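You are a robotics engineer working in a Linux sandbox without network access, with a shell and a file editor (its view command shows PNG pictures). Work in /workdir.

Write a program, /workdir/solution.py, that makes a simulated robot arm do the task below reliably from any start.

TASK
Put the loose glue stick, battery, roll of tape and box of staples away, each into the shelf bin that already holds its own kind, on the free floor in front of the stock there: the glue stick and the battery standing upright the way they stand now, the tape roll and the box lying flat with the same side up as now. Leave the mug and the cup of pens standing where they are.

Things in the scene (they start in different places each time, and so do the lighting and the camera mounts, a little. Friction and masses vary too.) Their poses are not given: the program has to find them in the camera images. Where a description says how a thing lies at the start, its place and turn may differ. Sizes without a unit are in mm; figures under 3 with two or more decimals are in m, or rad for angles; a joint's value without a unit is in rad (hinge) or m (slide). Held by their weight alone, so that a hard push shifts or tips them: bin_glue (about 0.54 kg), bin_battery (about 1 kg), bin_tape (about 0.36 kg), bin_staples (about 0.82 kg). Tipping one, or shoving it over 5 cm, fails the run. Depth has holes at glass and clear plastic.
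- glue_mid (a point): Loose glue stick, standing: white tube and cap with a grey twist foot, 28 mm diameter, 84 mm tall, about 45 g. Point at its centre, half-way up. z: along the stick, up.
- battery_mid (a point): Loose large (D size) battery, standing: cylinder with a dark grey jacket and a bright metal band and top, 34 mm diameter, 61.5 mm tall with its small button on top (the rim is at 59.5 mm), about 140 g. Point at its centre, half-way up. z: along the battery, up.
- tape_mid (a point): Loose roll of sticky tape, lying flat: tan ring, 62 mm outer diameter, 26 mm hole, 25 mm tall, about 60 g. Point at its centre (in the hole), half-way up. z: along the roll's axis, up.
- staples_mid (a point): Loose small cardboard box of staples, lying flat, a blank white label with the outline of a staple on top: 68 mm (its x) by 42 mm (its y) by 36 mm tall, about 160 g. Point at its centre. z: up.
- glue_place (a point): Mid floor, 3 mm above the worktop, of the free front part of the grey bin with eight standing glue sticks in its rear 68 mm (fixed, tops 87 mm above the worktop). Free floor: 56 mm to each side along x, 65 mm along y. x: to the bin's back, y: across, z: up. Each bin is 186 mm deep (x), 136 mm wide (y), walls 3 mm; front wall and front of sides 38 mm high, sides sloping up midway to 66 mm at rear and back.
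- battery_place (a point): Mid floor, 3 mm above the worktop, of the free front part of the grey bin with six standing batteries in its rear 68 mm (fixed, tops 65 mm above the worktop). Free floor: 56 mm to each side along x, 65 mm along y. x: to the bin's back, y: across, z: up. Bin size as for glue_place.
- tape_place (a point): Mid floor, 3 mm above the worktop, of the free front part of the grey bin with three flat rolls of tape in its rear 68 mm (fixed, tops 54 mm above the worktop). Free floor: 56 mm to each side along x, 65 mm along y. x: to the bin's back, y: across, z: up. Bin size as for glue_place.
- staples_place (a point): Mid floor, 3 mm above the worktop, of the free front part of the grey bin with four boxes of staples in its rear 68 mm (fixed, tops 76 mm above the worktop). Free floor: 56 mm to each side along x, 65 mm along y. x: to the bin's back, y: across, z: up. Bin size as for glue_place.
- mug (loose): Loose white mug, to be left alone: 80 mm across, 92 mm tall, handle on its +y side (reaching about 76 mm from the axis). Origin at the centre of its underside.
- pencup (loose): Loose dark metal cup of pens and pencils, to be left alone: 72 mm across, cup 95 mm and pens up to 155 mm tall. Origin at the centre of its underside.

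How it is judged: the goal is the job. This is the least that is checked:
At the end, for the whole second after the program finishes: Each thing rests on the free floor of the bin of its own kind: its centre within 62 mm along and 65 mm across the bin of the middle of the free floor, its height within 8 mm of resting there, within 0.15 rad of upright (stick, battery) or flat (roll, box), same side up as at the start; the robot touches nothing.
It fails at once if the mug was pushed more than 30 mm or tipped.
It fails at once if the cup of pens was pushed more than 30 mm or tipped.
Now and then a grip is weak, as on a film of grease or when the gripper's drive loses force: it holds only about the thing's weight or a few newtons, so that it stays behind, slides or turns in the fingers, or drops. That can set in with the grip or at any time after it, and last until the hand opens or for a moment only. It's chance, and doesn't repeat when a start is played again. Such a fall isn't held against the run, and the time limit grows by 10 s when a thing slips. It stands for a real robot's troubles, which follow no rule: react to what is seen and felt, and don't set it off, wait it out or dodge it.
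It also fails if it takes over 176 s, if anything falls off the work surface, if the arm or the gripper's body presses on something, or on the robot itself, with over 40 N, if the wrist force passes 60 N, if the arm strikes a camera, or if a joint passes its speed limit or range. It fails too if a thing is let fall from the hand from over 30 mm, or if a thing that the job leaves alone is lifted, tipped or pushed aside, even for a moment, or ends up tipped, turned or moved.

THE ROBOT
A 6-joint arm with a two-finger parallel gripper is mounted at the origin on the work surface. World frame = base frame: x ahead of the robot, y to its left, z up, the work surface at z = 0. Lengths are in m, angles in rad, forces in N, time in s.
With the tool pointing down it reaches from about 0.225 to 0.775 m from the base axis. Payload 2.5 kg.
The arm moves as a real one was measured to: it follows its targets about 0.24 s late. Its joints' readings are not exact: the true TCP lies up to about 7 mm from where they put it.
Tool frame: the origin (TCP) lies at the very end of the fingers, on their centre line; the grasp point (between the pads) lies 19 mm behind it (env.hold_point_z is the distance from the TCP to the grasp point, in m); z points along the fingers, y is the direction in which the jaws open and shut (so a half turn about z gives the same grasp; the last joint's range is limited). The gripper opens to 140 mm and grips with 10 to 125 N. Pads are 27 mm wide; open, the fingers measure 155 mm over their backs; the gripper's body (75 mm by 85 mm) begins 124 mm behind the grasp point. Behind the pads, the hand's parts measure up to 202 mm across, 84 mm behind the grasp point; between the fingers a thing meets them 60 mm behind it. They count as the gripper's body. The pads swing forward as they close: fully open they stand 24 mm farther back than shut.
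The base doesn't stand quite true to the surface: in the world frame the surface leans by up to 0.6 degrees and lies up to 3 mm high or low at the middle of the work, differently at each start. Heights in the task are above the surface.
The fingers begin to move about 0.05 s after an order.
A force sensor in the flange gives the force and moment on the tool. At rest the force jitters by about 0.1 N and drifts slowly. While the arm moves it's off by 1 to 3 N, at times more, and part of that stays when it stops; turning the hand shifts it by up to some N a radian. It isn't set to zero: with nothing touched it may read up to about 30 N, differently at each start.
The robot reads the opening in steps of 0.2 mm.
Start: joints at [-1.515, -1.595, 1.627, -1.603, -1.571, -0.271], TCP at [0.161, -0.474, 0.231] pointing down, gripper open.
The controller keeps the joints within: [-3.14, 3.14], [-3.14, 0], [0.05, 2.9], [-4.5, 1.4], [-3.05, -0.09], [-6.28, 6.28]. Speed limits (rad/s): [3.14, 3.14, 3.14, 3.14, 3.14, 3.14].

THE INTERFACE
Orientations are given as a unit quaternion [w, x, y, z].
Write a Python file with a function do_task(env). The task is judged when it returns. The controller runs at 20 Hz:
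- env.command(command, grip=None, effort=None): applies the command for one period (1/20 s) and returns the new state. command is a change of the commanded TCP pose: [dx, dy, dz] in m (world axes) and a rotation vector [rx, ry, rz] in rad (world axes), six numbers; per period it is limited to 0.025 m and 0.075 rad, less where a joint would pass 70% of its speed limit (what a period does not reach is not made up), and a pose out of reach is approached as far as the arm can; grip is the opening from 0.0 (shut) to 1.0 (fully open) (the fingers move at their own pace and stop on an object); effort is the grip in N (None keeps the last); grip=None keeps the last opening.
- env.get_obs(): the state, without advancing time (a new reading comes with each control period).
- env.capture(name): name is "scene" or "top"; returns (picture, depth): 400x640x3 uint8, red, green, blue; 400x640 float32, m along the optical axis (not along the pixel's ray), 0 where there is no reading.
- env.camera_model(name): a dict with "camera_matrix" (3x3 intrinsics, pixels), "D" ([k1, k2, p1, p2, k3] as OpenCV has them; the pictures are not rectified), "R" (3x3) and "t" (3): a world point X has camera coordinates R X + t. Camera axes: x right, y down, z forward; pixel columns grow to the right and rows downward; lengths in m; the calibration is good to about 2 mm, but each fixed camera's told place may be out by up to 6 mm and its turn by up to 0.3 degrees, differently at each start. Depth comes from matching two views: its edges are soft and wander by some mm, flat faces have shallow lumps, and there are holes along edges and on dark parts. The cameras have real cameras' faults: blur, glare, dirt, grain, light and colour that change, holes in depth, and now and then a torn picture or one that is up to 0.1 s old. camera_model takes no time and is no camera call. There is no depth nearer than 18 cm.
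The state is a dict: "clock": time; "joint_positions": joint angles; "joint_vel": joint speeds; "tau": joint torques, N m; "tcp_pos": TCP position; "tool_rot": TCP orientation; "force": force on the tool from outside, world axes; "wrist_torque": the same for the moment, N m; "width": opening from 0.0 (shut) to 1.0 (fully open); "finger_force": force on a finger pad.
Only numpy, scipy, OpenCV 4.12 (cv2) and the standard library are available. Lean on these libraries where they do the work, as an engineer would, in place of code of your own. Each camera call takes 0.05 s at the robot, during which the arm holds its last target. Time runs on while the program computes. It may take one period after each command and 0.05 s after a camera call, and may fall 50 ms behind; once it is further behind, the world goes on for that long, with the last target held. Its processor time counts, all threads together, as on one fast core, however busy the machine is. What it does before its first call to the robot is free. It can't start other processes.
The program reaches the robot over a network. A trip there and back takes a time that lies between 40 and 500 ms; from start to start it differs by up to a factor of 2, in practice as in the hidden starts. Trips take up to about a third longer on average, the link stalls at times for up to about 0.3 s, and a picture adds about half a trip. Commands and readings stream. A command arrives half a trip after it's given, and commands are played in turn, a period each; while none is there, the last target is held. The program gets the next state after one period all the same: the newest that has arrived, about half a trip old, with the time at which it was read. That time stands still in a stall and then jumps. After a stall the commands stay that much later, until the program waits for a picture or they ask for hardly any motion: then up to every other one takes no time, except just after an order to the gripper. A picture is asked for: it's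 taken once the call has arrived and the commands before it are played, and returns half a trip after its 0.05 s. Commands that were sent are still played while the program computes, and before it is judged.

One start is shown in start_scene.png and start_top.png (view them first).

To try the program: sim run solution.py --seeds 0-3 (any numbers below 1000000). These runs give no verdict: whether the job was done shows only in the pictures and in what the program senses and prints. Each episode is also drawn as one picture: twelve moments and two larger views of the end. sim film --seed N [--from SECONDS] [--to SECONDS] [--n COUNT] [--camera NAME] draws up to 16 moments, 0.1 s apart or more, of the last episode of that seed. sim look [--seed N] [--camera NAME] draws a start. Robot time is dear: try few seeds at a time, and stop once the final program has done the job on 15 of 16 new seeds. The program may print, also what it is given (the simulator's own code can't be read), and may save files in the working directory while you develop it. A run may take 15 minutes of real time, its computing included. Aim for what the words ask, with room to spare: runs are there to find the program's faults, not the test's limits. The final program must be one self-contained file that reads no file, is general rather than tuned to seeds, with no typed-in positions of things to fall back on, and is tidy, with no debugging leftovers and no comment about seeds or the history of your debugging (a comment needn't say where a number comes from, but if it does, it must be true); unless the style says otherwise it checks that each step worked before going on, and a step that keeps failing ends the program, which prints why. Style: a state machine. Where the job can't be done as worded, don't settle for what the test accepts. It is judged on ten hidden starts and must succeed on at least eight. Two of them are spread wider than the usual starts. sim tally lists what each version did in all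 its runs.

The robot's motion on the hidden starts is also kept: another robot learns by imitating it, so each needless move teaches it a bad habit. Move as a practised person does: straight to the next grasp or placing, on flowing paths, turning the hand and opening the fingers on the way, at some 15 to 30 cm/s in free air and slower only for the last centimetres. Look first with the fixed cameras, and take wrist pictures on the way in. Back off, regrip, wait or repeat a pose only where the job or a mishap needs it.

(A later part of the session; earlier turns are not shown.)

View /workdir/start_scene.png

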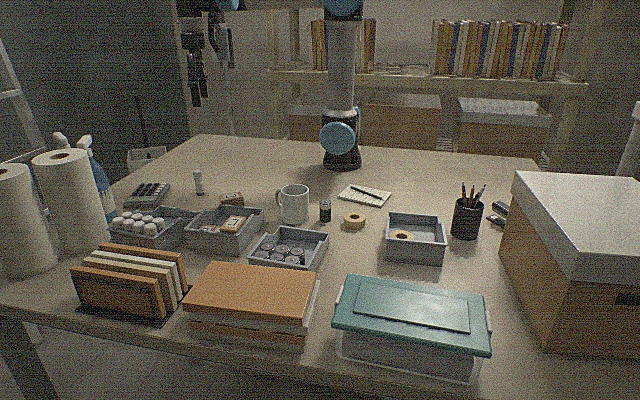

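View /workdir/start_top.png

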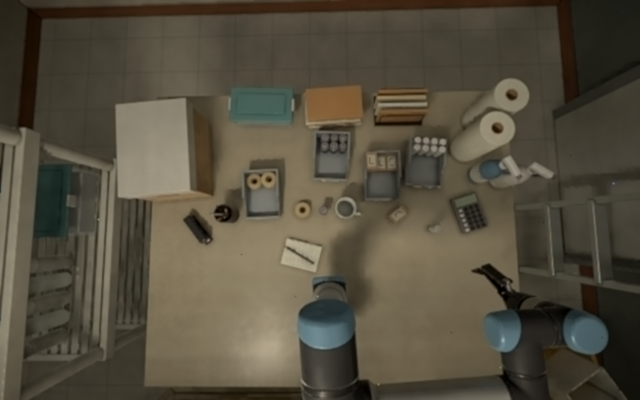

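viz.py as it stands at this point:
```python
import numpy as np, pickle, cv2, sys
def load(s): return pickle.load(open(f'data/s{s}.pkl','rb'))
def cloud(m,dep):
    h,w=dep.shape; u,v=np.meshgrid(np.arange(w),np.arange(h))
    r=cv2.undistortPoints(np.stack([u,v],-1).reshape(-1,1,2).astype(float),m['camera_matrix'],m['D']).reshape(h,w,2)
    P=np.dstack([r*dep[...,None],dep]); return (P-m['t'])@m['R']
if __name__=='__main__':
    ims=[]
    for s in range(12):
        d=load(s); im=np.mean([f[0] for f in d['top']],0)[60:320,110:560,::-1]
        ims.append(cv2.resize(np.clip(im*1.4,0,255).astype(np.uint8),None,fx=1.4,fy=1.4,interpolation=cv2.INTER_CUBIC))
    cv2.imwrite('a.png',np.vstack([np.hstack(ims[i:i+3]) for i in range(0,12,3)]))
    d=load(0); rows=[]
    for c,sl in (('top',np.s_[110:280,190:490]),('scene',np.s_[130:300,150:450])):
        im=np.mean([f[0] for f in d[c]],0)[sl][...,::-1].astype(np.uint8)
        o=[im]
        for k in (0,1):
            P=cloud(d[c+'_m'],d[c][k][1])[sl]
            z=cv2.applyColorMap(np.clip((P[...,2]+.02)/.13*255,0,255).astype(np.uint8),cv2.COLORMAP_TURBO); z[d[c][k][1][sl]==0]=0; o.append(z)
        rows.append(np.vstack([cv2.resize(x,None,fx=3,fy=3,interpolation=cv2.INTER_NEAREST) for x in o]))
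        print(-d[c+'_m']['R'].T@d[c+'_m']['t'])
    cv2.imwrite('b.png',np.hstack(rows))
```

```bash
cd /workdir; cat > solution.py <<'E'
"""Put the loose glue stick, battery, tape roll and box of staples into their bins.

Everything is found by its shape in a height map made from the top camera's depth.
Plans are made in the frame of that map, in which the worktop is z = 0. The scene
camera sees both the worktop and the hand, and ties the map to the robot's readings.

A hand pose is (x, y, z, yaw, tilt): the jaws' axis is always level, and the hand
leans about it by tilt. Lengths are in m, angles in rad, forces in N.
"""
import itertools
from collections import deque, namedtuple
from enum import Enum, auto
from functools import lru_cache

import cv2
import numpy as np
from scipy import ndimage, optimize
from scipy.spatial import cKDTree
from scipy.spatial.transform import Rotation

# stock: the middling and the greatest height of the stock in the kind's bin
Kind = namedtuple("Kind", "size round hole stock")
KINDS = {
    "glue stick": Kind((0.028, 0.028, 0.084), True, 0.0, (0.075, 0.087)),
    "battery": Kind((0.034, 0.034, 0.060), True, 0.0, (0.061, 0.065)),
    "tape roll": Kind((0.062, 0.062, 0.025), True, 0.026, (0.030, 0.054)),
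    "box of staples": Kind((0.068, 0.042, 0.036), False, 0.0, (0.040, 0.076)),
}

# A bin, measured from the middle of its free floor to the middles of its walls
BIN_FRONT, BIN_BACK, BIN_SIDE = -0.0575, 0.1255, 0.0665
BIN_FREE = (0.056, 0.065)
BIN_FLOOR, BIN_LOW, BIN_HIGH = 0.003, 0.038, 0.066
PEN_CUP_HEIGHT, PEN_HEIGHT = 0.095, 0.155

CELL = 0.0025
MAP_ORIGIN = np.array([0.0, -0.7])
MAP_SHAPE = (360, 560)

PERIOD = 0.05
SPEED, ACCELERATION = 0.28, 0.8
TURN_RADIUS = 0.25          # a turn counts as this many m of path per rad
CREEP_SPEED = 0.010
MAX_OPENING, PAD_HALF_WIDTH = 0.140, 0.0135
GRIP_FORCE = 20.0
TOUCH_FORCE, BUMP_FORCE = 3.0, 10.0
TIP_HEIGHT = 0.007          # the fingertips stay this far above the floor
SIDE_MARGIN, TOP_MARGIN = 0.020, 0.015
MAX_TRIES = 4


class Failure(Exception):
    """The job can't be carried on."""


# ---------------------------------------------------------------- shapes

def rotation(yaw, tilt=0.0):
    c, s, ct, st = np.cos(yaw), np.sin(yaw), np.cos(tilt), np.sin(tilt)
    return np.array([[c * ct, -s, c * st], [s * ct, c, s * st], [-st, 0.0, ct]])


def posed(points, pose):
    return points @ rotation(*pose[3:]).T + pose[:3]


def wrap(angle):
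    return (angle + np.pi) % (2 * np.pi) - np.pi


def span(low, high, step):
    return np.linspace(low, high, max(2, int(np.ceil((high - low) / step - 1e-6)) + 1))


def lattice(*axes):
    return np.stack(np.meshgrid(*axes, indexing="ij"), -1).reshape(-1, len(axes))


def box_surface(size, step):
    """Rows of (point, normal) on a box about the origin."""
    faces = []
    for axis, sign in itertools.product(range(3), (-1, 1)):
        axes = [span(-s / 2, s / 2, step) for s in size]
        axes[axis] = [sign * size[axis] / 2]
        faces.append(lattice(*axes, *(sign * np.eye(3)[axis, :, None])))
    return np.vstack(faces)


def cylinder_surface(diameter, height, step):
    """Rows of (point, normal) on an upright cylinder about the origin."""
    r = diameter / 2
    a, z = lattice(span(0, 2 * np.pi, step / r), span(-height / 2, height / 2, step)).T
    side = np.c_[r * np.cos(a), r * np.sin(a), z, np.cos(a), np.sin(a), 0 * z]
    box = box_surface((diameter, diameter, height), step)
    return np.vstack([side, box[(box[:, 5] != 0) & (np.hypot(box[:, 0], box[:, 1]) < r)]])


def posed_surface(surface, pose):
    return np.c_[posed(surface[:, :3], pose), surface[:, 3:] @ rotation(*pose[3:]).T]


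def finger_swing(opening):
    """The angle of the finger links, and how far the fingertips stand behind the TCP."""
    angle = np.arcsin((opening / 2 - 0.0052) / 0.1)
    return angle, 0.1 * (1 - np.cos(angle))


def hand_surface(opening, step):
    """The hand's surface, fingers pointing down at the origin and opening along y."""
    angle, back = finger_swing(opening)
    along, out = np.array([np.sin(angle), -np.cos(angle)]), np.array([np.cos(angle), np.sin(angle)])
    tip, inner, outer = np.array([[opening / 2, back], [0.0127, 0.1705], [0.0306, 0.177]])
    shoulder, bend = outer + 0.018 * along + 0.025 * out, outer + 0.033 * along + 0.016 * out
    knee = outer + 0.1 * along
    bars = [  # from (y, z), to (y, z), thickness, width along x
        (tip + (0.0037, 0), tip + (0.0037, 0.036), 0.0075, 0.027),
        (tip + (0.006, 0.036), tip + (0.006, 0.074), 0.012, 0.027),
        (inner, inner + 0.1 * along, 0.011, 0.027),
        (inner + 0.1 * along, knee, 0.011, 0.027),
        (bend, knee, 0.012, 0.027),
        (shoulder, bend, 0.012, 0.027),
        (outer, shoulder, 0.011, 0.020),
        (np.array([0.012, 0.145]), np.array([0.020, 0.200]), 0.030, 0.030),
    ]
    parts = [posed_surface(cylinder_surface(0.075, 0.075, step), (0, 0, 0.2375, 0, 0))]
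    for (start, end, thickness, width), side in itertools.product(bars, (-1, 1)):
        (y, z), run = (start + end) / 2, end - start
        bar = box_surface((thickness, width, np.hypot(*run)), step)
        parts.append(posed_surface(bar, (0, side * y, z, side * np.pi / 2, np.arctan2(*run))))
    return np.vstack(parts)


@lru_cache(maxsize=None)
def hand_hulls():
    """Sparse points on the hand and wrist, one set for each 4 mm of opening."""
    wrist = cylinder_surface(0.24, 0.10, 0.025)[:, :3] + (0, 0, 0.35)
    hulls = []
    for opening in span(0, MAX_OPENING, 0.004):
        fine, coarse = (hand_surface(opening, step)[:, :3] for step in (0.007, 0.016))
        points = np.vstack([fine[fine[:, 2] < 0.045], coarse, wrist])
        hulls.append(np.unique(points.round(4), axis=0))
    return hulls


def hand_hull(opening):
    return hand_hulls()[round(opening / 0.004)]


class Thing(namedtuple("Thing", "name size pose")):
    """A loose thing. Its pose is (x, y, z, yaw, tilt) of its centre; tilt 0 is right side up."""

    def surface(self, step):
        if KINDS[self.name].round:
            return posed_surface(cylinder_surface(*self.size[1:], step), self.pose)
        return posed_surface(box_surface(self.size, step), self.pose)

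    def half_height(self, tilt):
        return (self.size[2] * abs(np.cos(tilt)) + self.size[0] * abs(np.sin(tilt))) / 2


def bin_rim(step):
    """Points along the top edge of a bin's walls."""
    xs, ys = span(BIN_FRONT, BIN_BACK, step), span(-BIN_SIDE, BIN_SIDE, step)
    xy = np.vstack([lattice(xs, [-BIN_SIDE, BIN_SIDE]), lattice([BIN_FRONT, BIN_BACK], ys)])
    return np.c_[xy, np.interp(xy[:, 0], [0.0, 0.035], [BIN_LOW, BIN_HIGH])]


def arm_joints(pose):
    """Shoulder, elbow, the three wrist joints and the TCP; None if the pose is out of easy reach."""
    upper_arm, forearm, offset = 0.425, 0.3922, 0.1333
    up = rotation(*pose[3:])[:, 2]
    wrist3 = pose[:3] + 0.3434 * up
    radius = np.hypot(*wrist3[:2])
    if radius < 0.22:
        return None
    pan = np.arctan2(wrist3[1], wrist3[0]) - np.arcsin(offset / radius)
    across = rotation(pan)[:, 1]
    outward = np.cross(across, up)
    wrist2 = wrist3 - 0.0997 * outward / np.linalg.norm(outward)
    wrist1 = wrist2 - offset * across
    shoulder = np.array([0, 0, 0.1625])
    reach = np.linalg.norm(wrist1 - shoulder)
    if not 0.2 < reach < 0.79:
        return None
    line = (wrist1 - shoulder) / reach
    foot = (upper_arm ** 2 - forearm ** 2 + reach ** 2) / (2 * reach)
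    elbow = shoulder + foot * line + np.sqrt(upper_arm ** 2 - foot ** 2) * np.cross(line, across)
    return np.array([shoulder, elbow, wrist1, wrist2, wrist3, pose[:3]])


# ---------------------------------------------------------------- height maps

def cells(points):
    index = np.rint((points[..., :2] - MAP_ORIGIN) / CELL).astype(int)
    return index[..., 0].clip(0, MAP_SHAPE[0] - 1), index[..., 1].clip(0, MAP_SHAPE[1] - 1)


def cell_xy(index):
    return MAP_ORIGIN + CELL * np.asarray(index)


def stamp(heights, points):
    np.maximum.at(heights, cells(points), points[:, 2].astype(heights.dtype))
    return heights


def empty_map():
    return np.zeros(MAP_SHAPE, np.float32)


def grown(image, distance):
    n = round(distance / CELL)
    disc = np.hypot(*np.mgrid[-n:n + 1, -n:n + 1]) <= n + 0.3
    return cv2.dilate(image, disc.astype(np.uint8))


def peak(score):
    index = np.unravel_index(score.argmax(), score.shape)
    return score[index], np.array(index)


def kernel_axes(radius, cell, yaw):
    """The coordinates of a square kernel's cells in a frame turned by yaw."""
    n = int(np.ceil(radius / cell))
    x, y = np.mgrid[-n:n + 1, -n:n + 1] * cell
    return x * np.cos(yaw) + y * np.sin(yaw), y * np.cos(yaw) - x * np.sin(yaw)


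def share(image, mask):
    """The image's mean under the mask, for each place of the mask."""
    return cv2.filter2D(image.astype(np.float32), -1, (mask / mask.sum()).astype(np.float32))


# ---------------------------------------------------------------- cameras

class Camera:
    """A fixed camera, whose pose is corrected into the map's frame, and its last view."""

    def __init__(self, env, name):
        self.env, self.name = env, name
        model = env.camera_model(name)
        self.matrix, self.distortion = np.array(model["camera_matrix"]), np.array(model["D"])
        self.axes = np.array(model["R"]).T
        self.eye = -self.axes @ np.array(model["t"])
        pixels = lattice(np.arange(400.0), np.arange(640.0))[:, None, ::-1].copy()
        flat = cv2.undistortPoints(pixels, self.matrix, self.distortion).reshape(400, 640, 2)
        self.rays = np.dstack([flat, np.ones((400, 640))]).astype(np.float32)
        self.picture = self.depth = None

    def look(self, count=1):
        """Take pictures and keep their median, which drops torn frames and passing holes."""
        pictures, depths = zip(*(self.env.capture(self.name) for _ in range(count)))
        self.picture = np.array(pictures)
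        if count == 1:
            self.depth = depths[0]
            return
        ranked = np.sort(depths, axis=0)
        holes = (ranked == 0).sum(0)
        middle = np.stack([(count + holes - 1) // 2, (count + holes) // 2]).clip(0, count - 1)
        self.depth = np.take_along_axis(ranked, middle, 0).mean(0)

    def cloud(self, depth):
        return cv2.transform(self.rays * depth[..., None], np.c_[self.axes, self.eye])

    def solid_points(self):
        """The seen points, without those that float on the soft edges of the depth image."""
        jump = cv2.morphologyEx(self.depth, cv2.MORPH_GRADIENT, cv2.getStructuringElement(cv2.MORPH_CROSS, (3, 3)))
        return self.cloud(self.depth)[(self.depth > 0) & (jump < 0.025)]

    def filled_cloud(self):
        """A point for every pixel, holes taking the depth of the nearest reading."""
        nearest = ndimage.distance_transform_edt(self.depth == 0, return_distances=False, return_indices=True)
        return self.cloud(self.depth[tuple(nearest)])

    def project(self, points):
        """Pixel (column, row) of each point."""
        local = (points - self.eye) @ self.axes
        return cv2.projectPoints(local, np.zeros(3), np.zeros(3), self.matrix, self.distortion)[0][:, 0]

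    def slide(self, points, z):
        """Move points along their lines of sight to the height z."""
        rays = points - self.eye
        return self.eye + rays * ((z - self.eye[2]) / rays[..., 2:])

    def level(self):
        """Make the worktop z = 0. Returns its slopes along x and y and its height, as they were seen."""
        middle = np.array([0.45, 0.0, 0.0])
        points = self.solid_points()[::3] - middle
        points = points[(np.abs(points) < (0.3, 0.5, 0.03)).all(1)]
        terms, near = np.c_[points[:, :2], np.ones(len(points))], slice(None)
        for tolerance in (0.012, 0.007, 0.005, 0.004, 0.004):
            plane = np.linalg.lstsq(terms[near], points[near, 2], rcond=None)[0]
            near = np.abs(terms @ plane - points[:, 2]) < tolerance
        turn = Rotation.from_rotvec([-plane[1], plane[0], 0]).as_matrix()
        self.axes = turn @ self.axes
        self.eye = middle + turn @ (self.eye - middle - (0, 0, plane[2]))
        return plane

    def find_shift(self, points, surface, step):
        """How far the seen points lie from a model surface, or None if too few of them fit it."""
        surface = surface[((self.eye - surface[:, :3]) * surface[:, 3:]).sum(1) > 0]
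        low, high = surface[:, :3].min(0) - 0.02, surface[:, :3].max(0) + 0.02
        for axis in (1, 0, 2):
            points = points[(points[:, axis] > low[axis]) & (points[:, axis] < high[axis])]
        points = points[points[:, 2] > 0.008][::1 + len(points) // 1200]
        if len(points) < 40:
            return None
        tree, shift = cKDTree(surface[:, :3], balanced_tree=False), np.zeros(3)
        for scale in np.geomspace(0.010, 0.0025, 10):
            distance, nearest = tree.query(points - shift, distance_upper_bound=2.5 * scale)
            near = np.isfinite(distance)
            if near.sum() < 40:
                return None
            gap, normal = points[near] - shift - surface[nearest[near], :3], surface[nearest[near], 3:]
            past_edge = np.linalg.norm(np.cross(gap, normal), axis=1) > 0.75 * step
            normal[past_edge] = gap[past_edge] / distance[near][past_edge, None]
            error = (gap * normal).sum(1)
            weighted = normal.T / (1 + (error / scale) ** 2)
            shift += np.linalg.solve(weighted @ normal + np.eye(3), weighted @ error)
        return shift


# ---------------------------------------------------------------- finding things

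def height_map(top, cloud, hand):
    """The highest point seen in each cell, leaving out the pixels that show the arm."""
    arm = np.zeros(cloud.shape[:2], np.uint8)
    joints = arm_joints(hand)
    pixels = top.project(joints).round().astype(int)
    for i in range(len(joints) - 1):
        thickness = 0.15 * top.matrix[0, 0] / (top.eye[2] - joints[i:i + 2, 2].max())
        cv2.line(arm, pixels[i].tolist(), pixels[i + 1].tolist(), 1, int(thickness))
    dense = cv2.resize(np.where(arm[..., None], np.float32("nan"), cloud), None, fx=2, fy=2).reshape(-1, 3)
    heights = stamp(empty_map(), dense[dense[:, 2] > 0])
    heights[[0, -1]] = heights[:, [0, -1]] = 0
    return heights


def find_bins(top, cloud, heights):
    """The pose of the middle of each bin's free floor, by the kind of its stock."""
    raised = (heights[::2, ::2] / 0.025).clip(0, 1)
    yaws, scores = span(-0.7, 0.7, 0.05), []
    for yaw in yaws:
        x, y = kernel_axes(0.15, 2 * CELL, yaw)
        outside = np.maximum(np.maximum(BIN_FRONT - x, x - BIN_BACK), np.abs(y) - BIN_SIDE)
        walls = (np.abs(outside) < 0.004) & (x < BIN_FREE[0])
        stock = (outside < 0) & (x > BIN_FREE[0] + 0.005)
        floor = (outside < -0.012) & (x < BIN_FREE[0] - 0.01)
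        scores.append(share(raised, walls) * share(raised, stock) * (1 - share(raised, floor)))
    best, best_yaw = np.max(scores, 0), yaws[np.argmax(scores, 0)]

    ridges = cv2.GaussianBlur(cloud[..., 2].clip(0, BIN_HIGH), (0, 0), 0.8)
    rim = bin_rim(0.005)
    rim = rim[rim[:, 0] < BIN_FREE[0] - 0.015] * (1, 1, 0.75)

    def misfit(place):
        pixels = top.project(posed(rim, np.r_[place[:2], 0, place[2], 0]))
        return -ndimage.map_coordinates(ridges, pixels.T[::-1], order=1).mean()

    poses, stocks = [], []
    rear = lattice(span(0.064, 0.114, CELL), span(-0.055, 0.055, CELL), [0.0])
    for _ in KINDS:
        score, index = peak(best)
        if score < 0.35:
            return None
        guess = np.r_[cell_xy(2 * index), best_yaw[tuple(index)]]
        simplex = guess + np.vstack([np.zeros(3), np.diag([0.003, 0.003, 0.03])])
        x, y, yaw = optimize.minimize(misfit, guess, method="Nelder-Mead",
                                      options={"initial_simplex": simplex, "xatol": 5e-4}).x
        poses.append(np.array([x, y, 0, yaw, 0]))
        stocks.append(np.percentile(heights[cells(posed(rear, poses[-1]))], (45, 88)))
        cv2.circle(best, index[::-1].tolist(), round(0.11 / (2 * CELL)), 0, -1)
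    cost = [[np.abs(stock - kind.stock).sum() for stock in stocks] for kind in KINDS.values()]
    return {name: poses[i] for name, i in zip(KINDS, optimize.linear_sum_assignment(cost)[1])}


def outline_distance(kind, x, y):
    """How far (x, y) lies outside the outline of an upright thing at the origin."""
    if kind.round:
        return np.hypot(x, y) - kind.size[0] / 2
    return np.maximum(np.abs(x) - kind.size[0] / 2, np.abs(y) - kind.size[1] / 2)


def long_axis(xy):
    x, y = np.linalg.eigh(np.cov(xy.T))[1][:, -1]
    return np.arctan2(y, x)


def find_upright(name, top, cloud, heights, allowed):
    """The best match for a thing standing right side up in the allowed cells, or None."""
    kind = KINDS[name]
    height = kind.size[2]
    column, row, columns, rows = cv2.boundingRect(grown(allowed.astype(np.uint8), CELL))
    corner = np.maximum([row - 25, column - 25], 0)
    window = np.s_[corner[0]:row + rows + 25, corner[1]:column + columns + 25]
    level = np.exp(-0.5 * ((heights[window] - height) / (0.003 + 0.06 * height)) ** 4)
    lower = heights[window] < 0.65 * height
    matches = []
    for yaw in [0.0] if kind.round else np.arange(0, np.pi, np.pi / 18):
        x, y = kernel_axes(0.06, CELL, yaw)
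        outside, radius = outline_distance(kind, x, y), np.hypot(x, y)
        face = (outside < -0.003) & (radius >= 0.62 * kind.hole)
        score = share(level, face) * share(lower, (outside > 0.005) & (outside < 0.012)) ** 2
        if kind.hole:
            score *= share(lower, radius < 0.3 * kind.hole)
        matches.append((*peak(score * allowed[window]), yaw))
    score, index, yaw = max(matches, key=lambda match: match[0])
    if score < 0.45:
        return None

    centre = np.r_[cell_xy(index + corner), height / 2]
    upper = top.slide(cloud[np.abs(cloud[..., 2] - height) < height / 2], 0.75 * height)
    for _ in range(3):
        x, y, _ = ((upper - centre) @ rotation(yaw)).T
        own = upper[outline_distance(kind, x, y) < 0.006, :2]
        centre[:2] = own.mean(0)
        yaw = 0.0 if kind.round else long_axis(own)
    return Thing(name, kind.size, np.r_[centre, yaw, 0.0])


def hull_mask(points):
    mask = np.zeros(MAP_SHAPE, np.uint8)
    return cv2.fillConvexPoly(mask, cv2.convexHull(np.int32(cells(points)[::-1]).T.copy()), 1)


def without(heights, thing, top):
    """The height map less a thing and the soft edge that trails it in the top view."""
    points = thing.surface(0.004)[:, :3]
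    own = grown(hull_mask(np.vstack([points, top.slide(points, 0.0)])), 0.005)
    return np.where(own, np.float32(0), heights)


def clutter_map(heights, bins):
    """What is in the way, with the thin parts that depth wears down (bin walls, pens) made whole."""
    clutter = np.where(cv2.GaussianBlur(heights, (0, 0), 1.0) > 0.0075, heights, np.float32(0))
    labels, _ = ndimage.label(grown(heights, CELL) > PEN_CUP_HEIGHT - 0.02)
    for label, window in enumerate(ndimage.find_objects(labels), 1):
        part = ndimage.binary_fill_holes(labels[window] == label)
        if max(part.shape) * CELL < 0.25 and heights[window][part].max() > PEN_CUP_HEIGHT + 0.01:
            pens = part & (grown(heights[window], 0.03) > PEN_CUP_HEIGHT + 0.01)
            clutter[window][pens] = clutter[window][pens].clip(PEN_HEIGHT)
    for pose in bins.values():
        rim = posed(bin_rim(CELL / 2), pose)
        clutter[hull_mask(posed(lattice([BIN_FRONT, BIN_FREE[0]], [-BIN_SIDE, BIN_SIDE], [0]), pose)) > 0] = 0
        stamp(clutter, rim)
    return clutter


# RECOVERY


# ---------------------------------------------------------------- planning

class Obstacles:
    """A height map grown sideways by a range of margins."""

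    def __init__(self, clutter, things):
        heights = clutter.copy()
        for thing in things:
            stamp(heights, thing.surface(0.002))
        self.layers = [np.where(heights > 0, heights + np.float32(0.005), np.float32(-1))]
        for i in range(round(SIDE_MARGIN / CELL)):
            shape = cv2.MORPH_RECT if i % 2 else cv2.MORPH_CROSS
            self.layers.append(cv2.dilate(self.layers[-1], cv2.getStructuringElement(shape, (3, 3))))

    def clearance(self, points):
        """The level distance from the points to the nearest obstacle, up to just over SIDE_MARGIN."""
        for count in range(len(self.layers), 0, -1):
            points = points[self.layers[count - 1][cells(points)] > points[:, 2]]
            if not len(points):
                return count * CELL
        return 0.0

    def lift(self, points, margin):
        """How far the points must rise to pass over all that is within the margin of them."""
        return (self.layers[round(min(margin, SIDE_MARGIN) / CELL)][cells(points)] - points[:, 2]).max()


Stop = namedtuple("Stop", "pose opening cost")              # where the hand closes or opens
Move = namedtuple("Move", "thing pick place result cost")   # result: the thing once it is put down


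def crowding_cost(clearance):
    return 6.0 * max(0.0, 1 - clearance / SIDE_MARGIN) ** 2


def turn_cost(start, end):
    return 0.35 * abs(wrap(end[3] - start[3]))


def grip_depth(height, tilt, width):
    """How far the TCP may reach past a centre that lies at this height above the floor."""
    room = height - TIP_HEIGHT - PAD_HALF_WIDTH * abs(np.sin(tilt))
    return min(0.017, room / np.cos(tilt) + finger_swing(width)[1])


def hand_stop(obstacles, centre, yaw, tilt, depth, width, gaps):
    """The hand about a thing, with the best of the finger gaps {gap: cost}; None if it won't fit."""
    pose = np.r_[centre - depth * rotation(yaw, tilt)[:, 2], yaw, tilt]
    best = None
    for gap, cost in gaps.items():
        if best and best.cost <= cost:
            break
        clearance = obstacles.clearance(posed(hand_hull(width + 2 * gap), pose))
        if clearance > 0 and (not best or cost + crowding_cost(clearance) < best.cost):
            best = Stop(pose, width + 2 * gap, cost + crowding_cost(clearance))
    if best and all(arm_joints(pose + (0, 0, rise, 0, 0)) is not None for rise in (0, 0.12)):
        return best
    return None


def half_turned(stop):
    return stop._replace(pose=np.r_[stop.pose[:3], stop.pose[3] + np.pi, -stop.pose[4]])


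def grips(thing):
    """The thing described anew for each way to grip it, so that the jaws close along its y."""
    if abs(np.sin(thing.pose[4])) > 0.1:
        return [thing]
    if KINDS[thing.name].round:
        return [thing._replace(pose=thing.pose + (0, 0, 0, yaw, 0)) for yaw in np.arange(0, np.pi, np.pi / 18)]
    x, y, z = thing.size
    return [thing, Thing(thing.name, (y, x, z), thing.pose + (0, 0, 0, np.pi / 2, 0))]


def plan_moves(thing, obstacles, hand, spots, yaws, rest_tilt=0.0):
    """The ways to bring a thing to rest on one of the spots (x, y, floor height, cost), best first."""
    moves, places = [], {}
    roll = thing.pose[4] - rest_tilt
    leans = [0.0] if abs(roll) < 0.01 else [a for a in span(-1.05, 1.05, 0.175) if abs(a - roll) < 1.06]
    for held, lean in itertools.product(grips(thing), leans):
        width, rest_height = held.size[1], held.half_height(rest_tilt)
        depth = min(grip_depth(held.half_height(held.pose[4]), lean, width),
                    grip_depth(rest_height, lean - roll, width))
        pick = hand_stop(obstacles, held.pose[:3], held.pose[3], lean, depth, width,
                         {0.015: 0.0, 0.011: 0.8, 0.007: 2.5})
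        if not pick:
            continue
        if (width, lean) not in places:
            places[width, lean] = []
            for (x, y, floor, cost), yaw in itertools.product(spots, yaws):
                result = held._replace(pose=np.array([x, y, floor + rest_height, yaw, rest_tilt]))
                place = hand_stop(obstacles, result.pose[:3], yaw, lean - roll, depth, width,
                                  {0.009: 0.0, 0.006: 0.8})
                room = place and obstacles.clearance(result.surface(0.008))
                if room:
                    places[width, lean].append((place, result, cost + crowding_cost(room)))
        for place, result, cost in places[width, lean]:
            cost += pick.cost + place.cost + turn_cost(pick.pose, place.pose)
            cost += lean ** 2 + (lean - roll) ** 2 + (width > held.size[0])
            for a, b in ((pick, place), (half_turned(pick), half_turned(place))):
                moves.append(Move(held, a, b, result, cost + turn_cost(hand, a.pose)))
    return sorted(moves, key=lambda move: move.cost)


def plan_path(obstacles, start, end, openings, load=None, rise=0.07, fall=0.07):
    """Rows of (pose, opening) along the shortest arch from start to end that clears the obstacles.

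    The arch leaves and arrives vertically over at least rise and fall (0: in any direction).
    load holds the points of a carried thing, in the hand's frame.
    """
    distance = np.linalg.norm(end[:2] - start[:2])
    corner, t = min(0.45, 0.09 / max(distance, 0.01)), np.linspace(0, 1, 13)
    s = np.r_[corner * t ** 2, span(corner, 1 - corner, 0.015 / max(distance, 0.1))[1:-1],
              1 - corner * t[::-1] ** 2]
    path = np.c_[start + s[:, None] * (end - start), np.interp(s, (0.2, 0.8), openings)]

    radius, hump = np.hypot(path[:, 0], path[:, 1]), 4 * s * (1 - s)
    bulge = max(0.0, min(0.32, radius[0], radius[-1]) - radius.min())
    path[:, :2] *= (1 + bulge * hump / radius)[:, None]

    def body(row):
        hull = hand_hull(row[5])
        return posed(hull if load is None else np.vstack([hull, load]), row[:5])

    length = distance + 0.05 * np.abs(end[3:] - start[3:]).sum()
    margins = np.minimum(0.5 * obstacles.clearance(body(path[0])) + 0.3 * length * s,
                         0.5 * obstacles.clearance(body(path[-1])) + 0.3 * length * (1 - s))
    floor = np.array([row[2] + obstacles.lift(body(row), m) for row, m in zip(path, margins)]) + TOP_MARGIN
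    floor[[0, -1]] = -1

    rounding = np.r_[0.05 * (1 - t) ** 2, np.zeros(len(s) - len(t))]
    extra = np.r_[0:0.1:0.01, 0.1:0.26:0.02]
    arches = lattice(rise + extra if rise else [0], fall + extra if fall else [0], np.r_[0:0.2:0.02])
    z = path[:, 2] + arches @ [1 - s, s, hump] - bool(rise) * rounding - bool(fall) * rounding[::-1]
    cost = np.hypot(np.diff(z), distance * np.diff(s)).sum(1) + z[:, 0] + z[:, -1]
    path[:, 2] = z[np.argmin(cost + 100 * (floor - z).max(1).clip(0))]
    return np.vstack([np.r_[start, openings[0]], path, np.r_[end, openings[1]]])


def timed(path, end_speed):
    """The path resampled at one row per period: brisk in free air, slow at its ends."""
    weights = np.array([1, 1, 1, TURN_RADIUS, TURN_RADIUS, 0])
    knots = np.r_[0, np.linalg.norm(np.diff(path, axis=0) * weights, axis=1).cumsum()]
    s = span(0, max(knots[-1], 0.002), 0.0005)
    left = s[-1] - s
    speed = np.minimum.reduce([np.sqrt(0.01 ** 2 + 2 * ACCELERATION * np.minimum(s, left)),
                               0.05 + 5 * s, end_speed + 4.5 * left, np.full(len(s), SPEED)])
    times = np.r_[0, (2 * np.diff(s) / (speed[1:] + speed[:-1])).cumsum()]
    ticks = np.interp(span(0, times[-1], PERIOD), times, s)[1:]
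    return np.column_stack([np.interp(ticks, knots, column) for column in path.T])


# ---------------------------------------------------------------- the robot

class Calibration:
    """The offset from a place in the map to the robot's reading with the TCP there."""

    def __init__(self, shift, plane):
        self.shift, self.plane = shift, plane
        self.places, self.errors, self.variances = [], [], []

    def prior(self, point):
        return np.r_[self.shift, self.plane @ (point[0] - 0.45, point[1], 1)]

    def add(self, point, offset, spread):
        self.places.append(point)
        self.errors.append(offset - self.prior(point))
        self.variances.append(spread ** 2)

    def offset(self, point):
        """Gaussian-process regression over the sightings: the errors change slowly across the worktop."""
        if not self.places:
            return self.prior(point)
        places = np.vstack([self.places, point])
        apart = np.linalg.norm(places[:, None] - places, axis=2)
        covariance = 0.004 ** 2 * np.exp(-0.5 * (apart / 0.9) ** 2)
        weights = np.linalg.solve(covariance[:-1, :-1] + np.diag(self.variances), covariance[-1, :-1])
        return self.prior(point) + weights @ self.errors


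class Arm:
    """Streams poses to the robot, in the frame of its own readings, and keeps what it feels."""

    def __init__(self, env):
        self.env = env
        self.state = env.get_obs()
        x_axis = Rotation.from_quat(self.state["tool_rot"], scalar_first=True).as_matrix()[:, 0]
        self.target = np.r_[self.state["tcp_pos"], np.arctan2(x_axis[1], x_axis[0]), 0.0]
        self.velocity = np.zeros(5)
        self.opening = self.width
        self.forces = deque([self.state["force"]] * 12, maxlen=12)

    @property
    def width(self):
        return self.state["width"] * MAX_OPENING

    def step(self, pose=None, opening=None):
        pose = self.target if pose is None else pose
        self.opening = self.opening if opening is None else opening
        turn = Rotation.from_matrix(rotation(*pose[3:]) @ rotation(*self.target[3:]).T).as_rotvec()
        self.velocity, self.target = pose - self.target, pose
        self.state = self.env.command(np.r_[self.velocity[:3], turn], self.opening / MAX_OPENING, GRIP_FORCE)
        self.forces.append(self.state["force"])

    def steady_force(self):
        return np.median(self.forces, axis=0)

    def bumped(self):
        return np.linalg.norm(self.state["force"] - self.steady_force()) > BUMP_FORCE

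    def wait_until(self, condition, seconds):
        for _ in range(round(seconds / PERIOD)):
            if condition():
                return True
            self.step()
        return condition()

    def arrived(self, tolerance=0.002):
        return np.linalg.norm(self.state["tcp_pos"] - self.target[:3]) < tolerance

    def brake(self):
        velocity = self.velocity
        for fraction in (0.8, 0.6, 0.4, 0.2):
            self.step(self.target + fraction * velocity)

    def yield_to_contact(self, lift=0.0):
        """Take back the motion that was ordered beyond where a contact was felt."""
        pose = np.r_[self.state["tcp_pos"] + (0, 0, lift), self.target[3:]]
        count = 1 + int(np.linalg.norm(pose - self.target) / 0.02)
        for between in np.linspace(self.target, pose, count + 1)[1:]:
            self.step(between)

    def move_fingers(self, opening, speed):
        count = 1 + int(abs(opening - self.opening) / (speed * PERIOD))
        for between in np.linspace(self.opening, opening, count + 1)[1:]:
            self.step(opening=between)


# ---------------------------------------------------------------- the state machine

class State(Enum):
    SURVEY = auto()
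    CHOOSE = auto()
    REACH = auto()
    GRASP = auto()
    CARRY = auto()
    SET_DOWN = auto()
    RELEASE = auto()
    WITHDRAW = auto()
    INSPECT = auto()
    DONE = auto()


class Job:
    """One method for each state; each checks its own work and returns the next state."""

    def __init__(self, env):
        self.top, self.scene = Camera(env, "top"), Camera(env, "scene")
        self.arm = Arm(env)
        self.calibration = self.bins = self.clutter = self.move = None
        self.things = {}
        self.setbacks = {}
        self.held_width = self.free_force = None

    def run(self):
        state = State.SURVEY
        while state is not State.DONE:
            state = getattr(self, state.name.lower())()

    def setback(self, what):
        """Note that a step failed, and end the job if it keeps failing."""
        self.setbacks[what] = self.setbacks.get(what, 0) + 1
        if self.setbacks[what] >= MAX_TRIES:
            raise Failure(f"{what}, {MAX_TRIES} times")
        print(f"{self.arm.state['clock']:.1f} s: {what}")

    def hand(self):
        """The hand's target pose in the map."""
        return self.arm.target - np.r_[self.calibration.offset(self.arm.target[:3]), 0, 0]

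    def obstacles(self, but=None):
        return Obstacles(self.clutter, [thing for thing in self.things.values() if thing.name != but])

    def is_home(self, thing):
        home = self.bins[thing.name]
        x, y, z = (thing.pose[:3] - home[:3]) @ rotation(home[3])
        return (abs(x) < BIN_FREE[0] and abs(y) < BIN_FREE[1] and thing.pose[4] == 0
                and abs(z - BIN_FLOOR - thing.size[2] / 2) < 0.008)

    def holding(self):
        return self.arm.width > self.held_width - 0.008

    def sight_hand(self, spread):
        """Refine the calibration from where the scene camera's last view shows the resting hand."""
        hand = self.hand()
        surface = posed_surface(hand_surface(self.arm.width, 0.0025), hand)
        shift = self.scene.find_shift(self.scene.solid_points(), surface[surface[:, 2] > 0.09], 0.0025)
        if shift is not None and np.linalg.norm(shift) < 0.02:
            self.calibration.add(hand[:3], self.arm.target[:3] - hand[:3] - shift, spread)

    def route(self, obstacles, end, openings, end_speed=0.03, **shape):
        """Timed rows of (pose, opening), in the robot's frame, from the hand's target to a pose in the map."""
        start, end = self.hand(), end.copy()
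        end[3] = start[3] + wrap(end[3] - start[3])
        if abs(end[3]) > 4.6:  # the last joint would near the end of its range
            end[3] = wrap(end[3])
        path = plan_path(obstacles, start, end, openings, **shape)
        path[:, :3] += [self.calibration.offset(point) for point in path[:, :3]]
        return timed(path, end_speed)

    def survey(self):
        """Find the bins and the things, and tie the two cameras and the hand together."""
        top, scene = self.top, self.scene
        top.look(3)
        scene.look()
        if self.calibration is None:
            self.calibration = Calibration(np.zeros(2), (top.level() + scene.level()) * (0.45, 0.45, 0.2))
        cloud = top.filled_cloud()
        heights = height_map(top, cloud, self.hand())
        self.bins = find_bins(top, cloud, heights)
        if not self.bins:
            self.setback("the four bins were not found")
            return State.SURVEY
        outside = sum(hull_mask(posed(bin_rim(0.1), pose)) for pose in self.bins.values()) == 0
        for name in KINDS:
            self.things[name] = find_upright(name, top, cloud, heights, outside)
            if not self.things[name]:
                self.setback(f"the {name} was not found")
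                return State.SURVEY
        for thing in self.things.values():
            heights = without(heights, thing, top)
        self.clutter = clutter_map(heights, self.bins)

        points = scene.solid_points()
        shifts = [scene.find_shift(points, thing.surface(0.002), 0.002) for thing in self.things.values()]
        shifts = [shift[:2] for shift in shifts if shift is not None]
        if shifts:
            disagreement = np.median(shifts, axis=0)
            scene.eye[:2] -= disagreement
            self.calibration.shift = disagreement / 2
        self.sight_hand(0.003)
        return State.CHOOSE

    def choose(self):
        """Plan the next move: the first of the shortest round, unless that thing is hemmed in."""
        hand = self.hand()
        loose = [thing for thing in self.things.values() if not self.is_home(thing)]
        if not loose:
            return State.WITHDRAW

        def empty_travel(order):
            starts = [hand] + [self.bins[thing.name] for thing in order]
            return sum(np.linalg.norm(thing.pose[:2] - start[:2]) for thing, start in zip(order, starts))

        moves = []
        for name in dict.fromkeys(order[0].name for order in sorted(itertools.permutations(loose), key=empty_travel)):
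            moves += self.moves_home(self.things[name], self.obstacles(but=name), hand)[:1]
            if moves and moves[-1].pick.cost < 1.0:
                break
        if not moves:
            raise Failure(f"there is no room for the hand to move the {loose[0].name}")
        self.move = min(moves, key=lambda move: move.pick.cost)
        return State.REACH

    def moves_home(self, thing, obstacles, hand):
        home = self.bins[thing.name]
        spots = [(*posed(np.array([0, y, BIN_FLOOR]), home), 30 * abs(y)) for y in (0, -0.015, 0.015)]
        return plan_moves(thing, obstacles, hand, spots, home[3] + np.arange(4) * np.pi / 2)

    def reach(self):
        pick = self.move.pick
        for row in self.route(self.obstacles(), pick.pose, (self.arm.opening, pick.opening)):
            self.arm.step(row[:5], row[5])
            if self.arm.bumped():
                break
        else:
            self.arm.wait_until(lambda: self.arm.arrived(0.008) or self.arm.bumped(), 1.5)
            if self.arm.arrived(0.008) and not self.arm.bumped():
                return State.GRASP
        self.arm.yield_to_contact(0.01)
        self.setback(f"the hand was stopped on its way to the {self.move.thing.name}")
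        return State.WITHDRAW

    def grasp(self):
        arm, thing = self.arm, self.move.thing
        arm.move_fingers(thing.size[1] - 0.004, 0.12)
        arm.step(opening=0.0)
        self.scene.look()
        arm.step()
        gripped = arm.wait_until(lambda: arm.state["finger_force"] > 0.5 * GRIP_FORCE
                                 and abs(arm.width - thing.size[1]) < 0.005, 0.8)
        self.sight_hand(0.001)
        self.held_width = arm.width
        if gripped:
            return State.CARRY
        arm.opening = arm.width
        arm.move_fingers(self.move.pick.opening, 0.12)
        self.setback(f"the grip on the {thing.name} was not sound")
        return State.WITHDRAW

    def carry(self):
        arm, (thing, pick, place, _, _) = self.arm, self.move
        load = (thing.surface(0.007)[:, :3] - pick.pose[:3]) @ rotation(*pick.pose[3:])
        above = place.pose + (0, 0, 0.003 if thing.pose[4] == 0 else 0.008, 0, 0)
        for row in self.route(self.obstacles(but=thing.name), above, (arm.width,) * 2, CREEP_SPEED, load=load):
            arm.step(row[:5])
            if not self.holding():
                arm.brake()
                self.setback(f"the {thing.name} slipped out of the hand")
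                return State.WITHDRAW
        return State.SET_DOWN

    def set_down(self):
        """Lower the thing until the floor is felt to bear it."""
        arm = self.arm
        free = arm.steady_force()[2]
        for _ in range(round(0.016 / (CREEP_SPEED * PERIOD))):
            arm.step(arm.target - (0, 0, CREEP_SPEED * PERIOD, 0, 0))
            if arm.state["force"][2] - free > TOUCH_FORCE:
                arm.yield_to_contact()
                break
        return State.RELEASE

    def release(self):
        arm = self.arm
        arm.opening = arm.width
        arm.move_fingers(self.move.place.opening, 0.08)
        if not arm.wait_until(lambda: arm.width > self.held_width + 0.003, 1.5):
            raise Failure("the fingers don't open")
        self.things[self.move.thing.name] = self.move.result
        return State.CHOOSE

    def withdraw(self):
        """Draw the hand back toward the base, out of the top camera's view of the work."""
        hand = self.hand()
        bearing = np.arctan2(hand[1], hand[0])
        end = np.array([0.33 * np.cos(bearing), 0.33 * np.sin(bearing), 0.22, hand[3], 0.0])
        for row in self.route(self.obstacles(), end, (self.arm.opening,) * 2, SPEED, fall=0):
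            self.arm.step(row[:5], row[5])
        self.arm.wait_until(lambda: self.arm.arrived(0.03), 1.5)
        return State.INSPECT

    def inspect(self):
        return State.DONE


def do_task(env):
    hand_hulls()
    try:
        Job(env).run()
        print("All four things are in their bins.")
    except Failure as failure:
        print(f"Stopped: {failure}.")
E
cat > off.py <<'E'
import sys,time,pickle,numpy as np,cv2
import solution as S
np.set_printoptions(precision=1,suppress=True,linewidth=200)
class Env:
    def __init__(s,d): s.d=d; s.i=0
    def get_obs(s): return s.d['obs']
    def camera_model(s,n): return s.d[n+'_m']
    def capture(s,n): s.i+=1; return s.d[n][s.i%len(s.d[n])]
fs=S.Camera.find_shift
def f(*a):
    r=fs(*a); print(None if r is None else r*1000,end=' '); return r
S.Camera.find_shift=f
pk=S.peak; L=[]
def p(sc):
    v,i=pk(sc); s2=sc.copy(); cv2.circle(s2,i[::-1].tolist(),16,0,-1); L.append((v,s2.max())); return v,i
S.peak=p
S.hand_hulls(); print(len(S.hand_hull(.05)))
ims=[]
for s in map(int,sys.argv[1:]):
    L.clear(); j=S.Job(Env(pickle.load(open(f'data/s{s}.pkl','rb')))); print('seed',s,end=' '); t=time.process_time(); j.survey(); t1=time.process_time(); j.choose(); t2=time.process_time()
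    r=j.route(j.obstacles(),j.move.pick.pose,(.14,j.move.pick.opening)); t3=time.process_time()
    print('\n   bins',[round(float(x[0]),2) for x in L[:4]],'things',[tuple(round(float(y),2) for y in x) for x in L[4:7]+[max(L[7:])]],'t %.2f %.2f %.2f'%(t1-t,t2-t1,t3-t2))
    im=cv2.applyColorMap(np.clip(j.clutter/.16*255,0,255).astype('u1'),cv2.COLORMAP_TURBO); cs=[]
    for n,th in j.things.items():
        m=j.moves_home(th,j.obstacles(n),j.hand())[0]; cs.append((n[:4],round(m.pick.cost,1),round(m.place.cost,1)))
        for t_,st in ((th,m.pick),(m.result,m.place)):
            im[S.cells(t_.surface(.002))]=(200,200,200); h=S.hand_surface(st.opening,.002)[:,:3]; im[S.cells(S.posed(h[h[:,2]<.06],st.pose))]=(255,0,255)
        c=S.cells(j.bins[n]); cv2.putText(im,n[:4],(int(c[1])-15,int(c[0])+65),0,.45,(255,255,255))
    print('  ',cs); ims.append(im[60:])
while len(ims)%3: ims.append(ims[0]*0)
cv2.imwrite('a.png',np.vstack([np.hstack(ims[i:i+3]) for i in range(0,len(ims),3)]))
E
OMP_NUM_THREADS=1 python3 off.py $(seq 0 13)
```

View /workdir/a.png

```text
1035
seed 0 [-11.6  -0.8  -3.5] [-13.1  -1.1  -0.8] [-13.1  -0.7  -2.2] [-11.2  -1.9  -1.2] [ 1.6 -0.3  9.1] 
   bins [0.71, 0.7, 0.66, 0.54] things [(0.74, 0.3), (0.88, 0.53), (0.77, 0.17), (0.94, 0.28)] t 0.78 0.02 0.01
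   [('glue', 0.0, 0.0), ('batt', 0.0, 0.0), ('tape', 0.0, 0.8), ('box ', 0.0, 0.0)]
seed 1 [ 3.6 -9.4 -3.2] [ 5.9 -8.3 -4.3] [ 4.8 -9.1  0. ] [ 7.2 -9.   0.4] [-0.1  5.5  3.8] 
   bins [0.68, 0.63, 0.58, 0.54] things [(0.76, 0.29), (0.91, 0.57), (0.69, 0.18), (0.88, 0.24)] t 0.78 0.02 0.01
   [('glue', 0.0, 0.0), ('batt', 0.0, 0.0), ('tape', 0.0, 0.4), ('box ', 0.0, 0.0)]
seed 2 [-8.7  1.2 -1.7] [-9.1 -0.6 -1.7] [-7.   0.1 -2.3] [-12.   -0.4  -2.1] [4.5 5.3 6.7] 
   bins [0.69, 0.69, 0.62, 0.56] things [(0.61, 0.28), (0.66, 0.49), (0.74, 0.21), (0.93, 0.22)] t 0.76 0.02 0.01
   [('glue', 0.0, 0.0), ('batt', 0.0, 0.0), ('tape', 0.0, 0.8), ('box ', 0.0, 0.0)]
seed 3 [-0.4  4.5 -1.9] [-3.7  2.  -2.8] [-2.8  3.8 -1.5] [ 1.9  0.6 -2.5] [10.2 -3.6  9.7] 
   bins [0.7, 0.63, 0.63, 0.57] things [(0.76, 0.3), (0.91, 0.57), (0.85, 0.18), (0.86, 0.24)] t 0.78 0.02 0.01
   [('glue', 0.1, 0.0), ('batt', 0.0, 0.0), ('tape', 0.0, 0.8), ('box ', 0.0, 1.5)]
seed 4 [-2.8 -3.1 -1.6] [ 2.5  1.2 -4.2] [ 4.2 -1.5 -0.8] [ 3.1  0.6 -0.9] [ 0.3 -5.4  4.9] 
   bins [0.72, 0.66, 0.62, 0.55] things [(0.77, 0.28), (0.75, 0.6), (0.88, 0.17), (0.9, 0.24)] t 0.80 0.02 0.01
   [('glue', 0.0, 0.0), ('batt', 0.0, 0.0), ('tape', 0.0, 0.8), ('box ', 0.0, 0.0)]
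seed 5 [ 3.7 -0.3 -0.7] [ 0.3 -3.4 -3.1] [ 5.5 -1.4 -2.8] [ 0.1 -4.6  1. ] [ 4.6  1.9 12.5] 
   bins [0.7, 0.68, 0.65, 0.61] things [(0.79, 0.32), (0.7, 0.55), (0.82, 0.17), (0.89, 0.24)] t 0.78 0.03 0.01
   [('glue', 0.4, 0.0), ('batt', 0.1, 0.0), ('tape', 0.0, 0.8), ('box ', 0.0, 0.0)]
seed 6 [ 1.6 -3.  -1. ] [ 3.5  4.5 -2.9] [ 5.4  1.1 -2.1] [2.4 0.3 0. ] [ 2.  -1.8  9.2] 
   bins [0.74, 0.71, 0.63, 0.56] things [(0.8, 0.25), (0.75, 0.62), (0.85, 0.16), (0.92, 0.22)] t 0.78 0.02 0.01
   [('glue', 0.0, 0.0), ('batt', 0.0, 0.0), ('tape', 0.0, 0.8), ('box ', 0.0, 0.0)]
seed 7 [ 1.1  1.6 -3.3] [-0.5  5.4  0.3] [ 5.4  3.4 -4.1] [0.4 9.4 0.9] [5.4 7.  5.4] 
   bins [0.67, 0.65, 0.63, 0.6] things [(0.75, 0.28), (0.83, 0.63), (0.94, 0.18), (0.87, 0.25)] t 0.78 0.02 0.01
   [('glue', 0.0, 0.0), ('batt', 0.0, 0.0), ('tape', 0.0, 0.4), ('box ', 0.0, 0.1)]
seed 8 [4.4 0.3 0.9] [ 7.9 -0.7 -2.8] [ 4.3  1.1 -0.9] [3.7 1.7 0.1] [5.7 0.5 6.3] 
   bins [0.74, 0.66, 0.63, 0.59] things [(0.74, 0.3), (0.85, 0.51), (0.85, 0.19), (0.85, 0.24)] t 0.78 0.02 0.01
   [('glue', 0.1, 0.0), ('batt', 0.0, 0.0), ('tape', 0.0, 0.8), ('box ', 0.0, 0.0)]
seed 9 [-11.3  -3.9   0.4] [-7.7  3.7  1.3] [-7.5  0.7 -2.5] [-8.9  1.   0. ] [4.4 2.2 8.5] 
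   bins [0.69, 0.61, 0.6, 0.56] things [(0.68, 0.32), (0.84, 0.49), (0.7, 0.16), (0.86, 0.23)] t 0.77 0.02 0.01
   [('glue', 0.0, 0.0), ('batt', 0.0, 0.1), ('tape', 0.0, 0.4), ('box ', 0.0, 0.0)]
seed 10 [-1.2  7.2 -0.3] [-3.9  2.8  0. ] [ 2.2  2.7 -3.3] [0.2 4.9 0.4] [-0.2  3.9  7.3] 
   bins [0.7, 0.66, 0.63, 0.62] things [(0.61, 0.29), (0.76, 0.5), (0.82, 0.18), (0.88, 0.24)] t 0.80 0.02 0.01
   [('glue', 0.0, 0.0), ('batt', 0.0, 0.0), ('tape', 0.0, 0.8), ('box ', 0.0, 0.0)]
seed 11 [ 0.4 -1.7 -4.7] [ 1.6 -2.2 -3.9] [ 1.7 -2.8 -0.5] [ 1.6 -5.9  2.3] [-0.3 -9.1  7.7] 
   bins [0.64, 0.64, 0.56, 0.5] things [(0.66, 0.29), (0.89, 0.46), (0.82, 0.17), (0.94, 0.28)] t 0.79 0.02 0.01
   [('glue', 0.0, 0.0), ('batt', 0.0, 0.0), ('tape', 0.0, 0.8), ('box ', 0.0, 0.1)]
seed 12 [-4.7 -2.7  1.8] [-6.2 -1.4 -4.2] [-3.5 -4.7 -0.8] [-3.3 -3.4 -2. ] [ 3.9 -3.7  6.5] 
   bins [0.71, 0.65, 0.62, 0.57] things [(0.78, 0.28), (0.95, 0.55), (0.89, 0.19), (0.92, 0.24)] t 0.76 0.02 0.01
   [('glue', 0.4, 0.0), ('batt', 0.0, 0.0), ('tape', 0.0, 0.8), ('box ', 0.0, 0.1)]
seed 13 [-9.6 -1.1 -0.9] [-9.3 -2.6 -1.6] [-2.4  1.2 -2.9] [-8.8  1.2 -0.9] [1.7 4.  7.7] 
   bins [0.72, 0.65, 0.64, 0.57] things [(0.68, 0.3), (0.76, 0.51), (0.78, 0.18), (0.9, 0.25)] t 0.78 0.02 0.01
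   [('glue', 0.1, 0.0), ('batt', 0.1, 0.0), ('tape', 0.0, 0.8), ('box ', 0.0, 0.1)]
```

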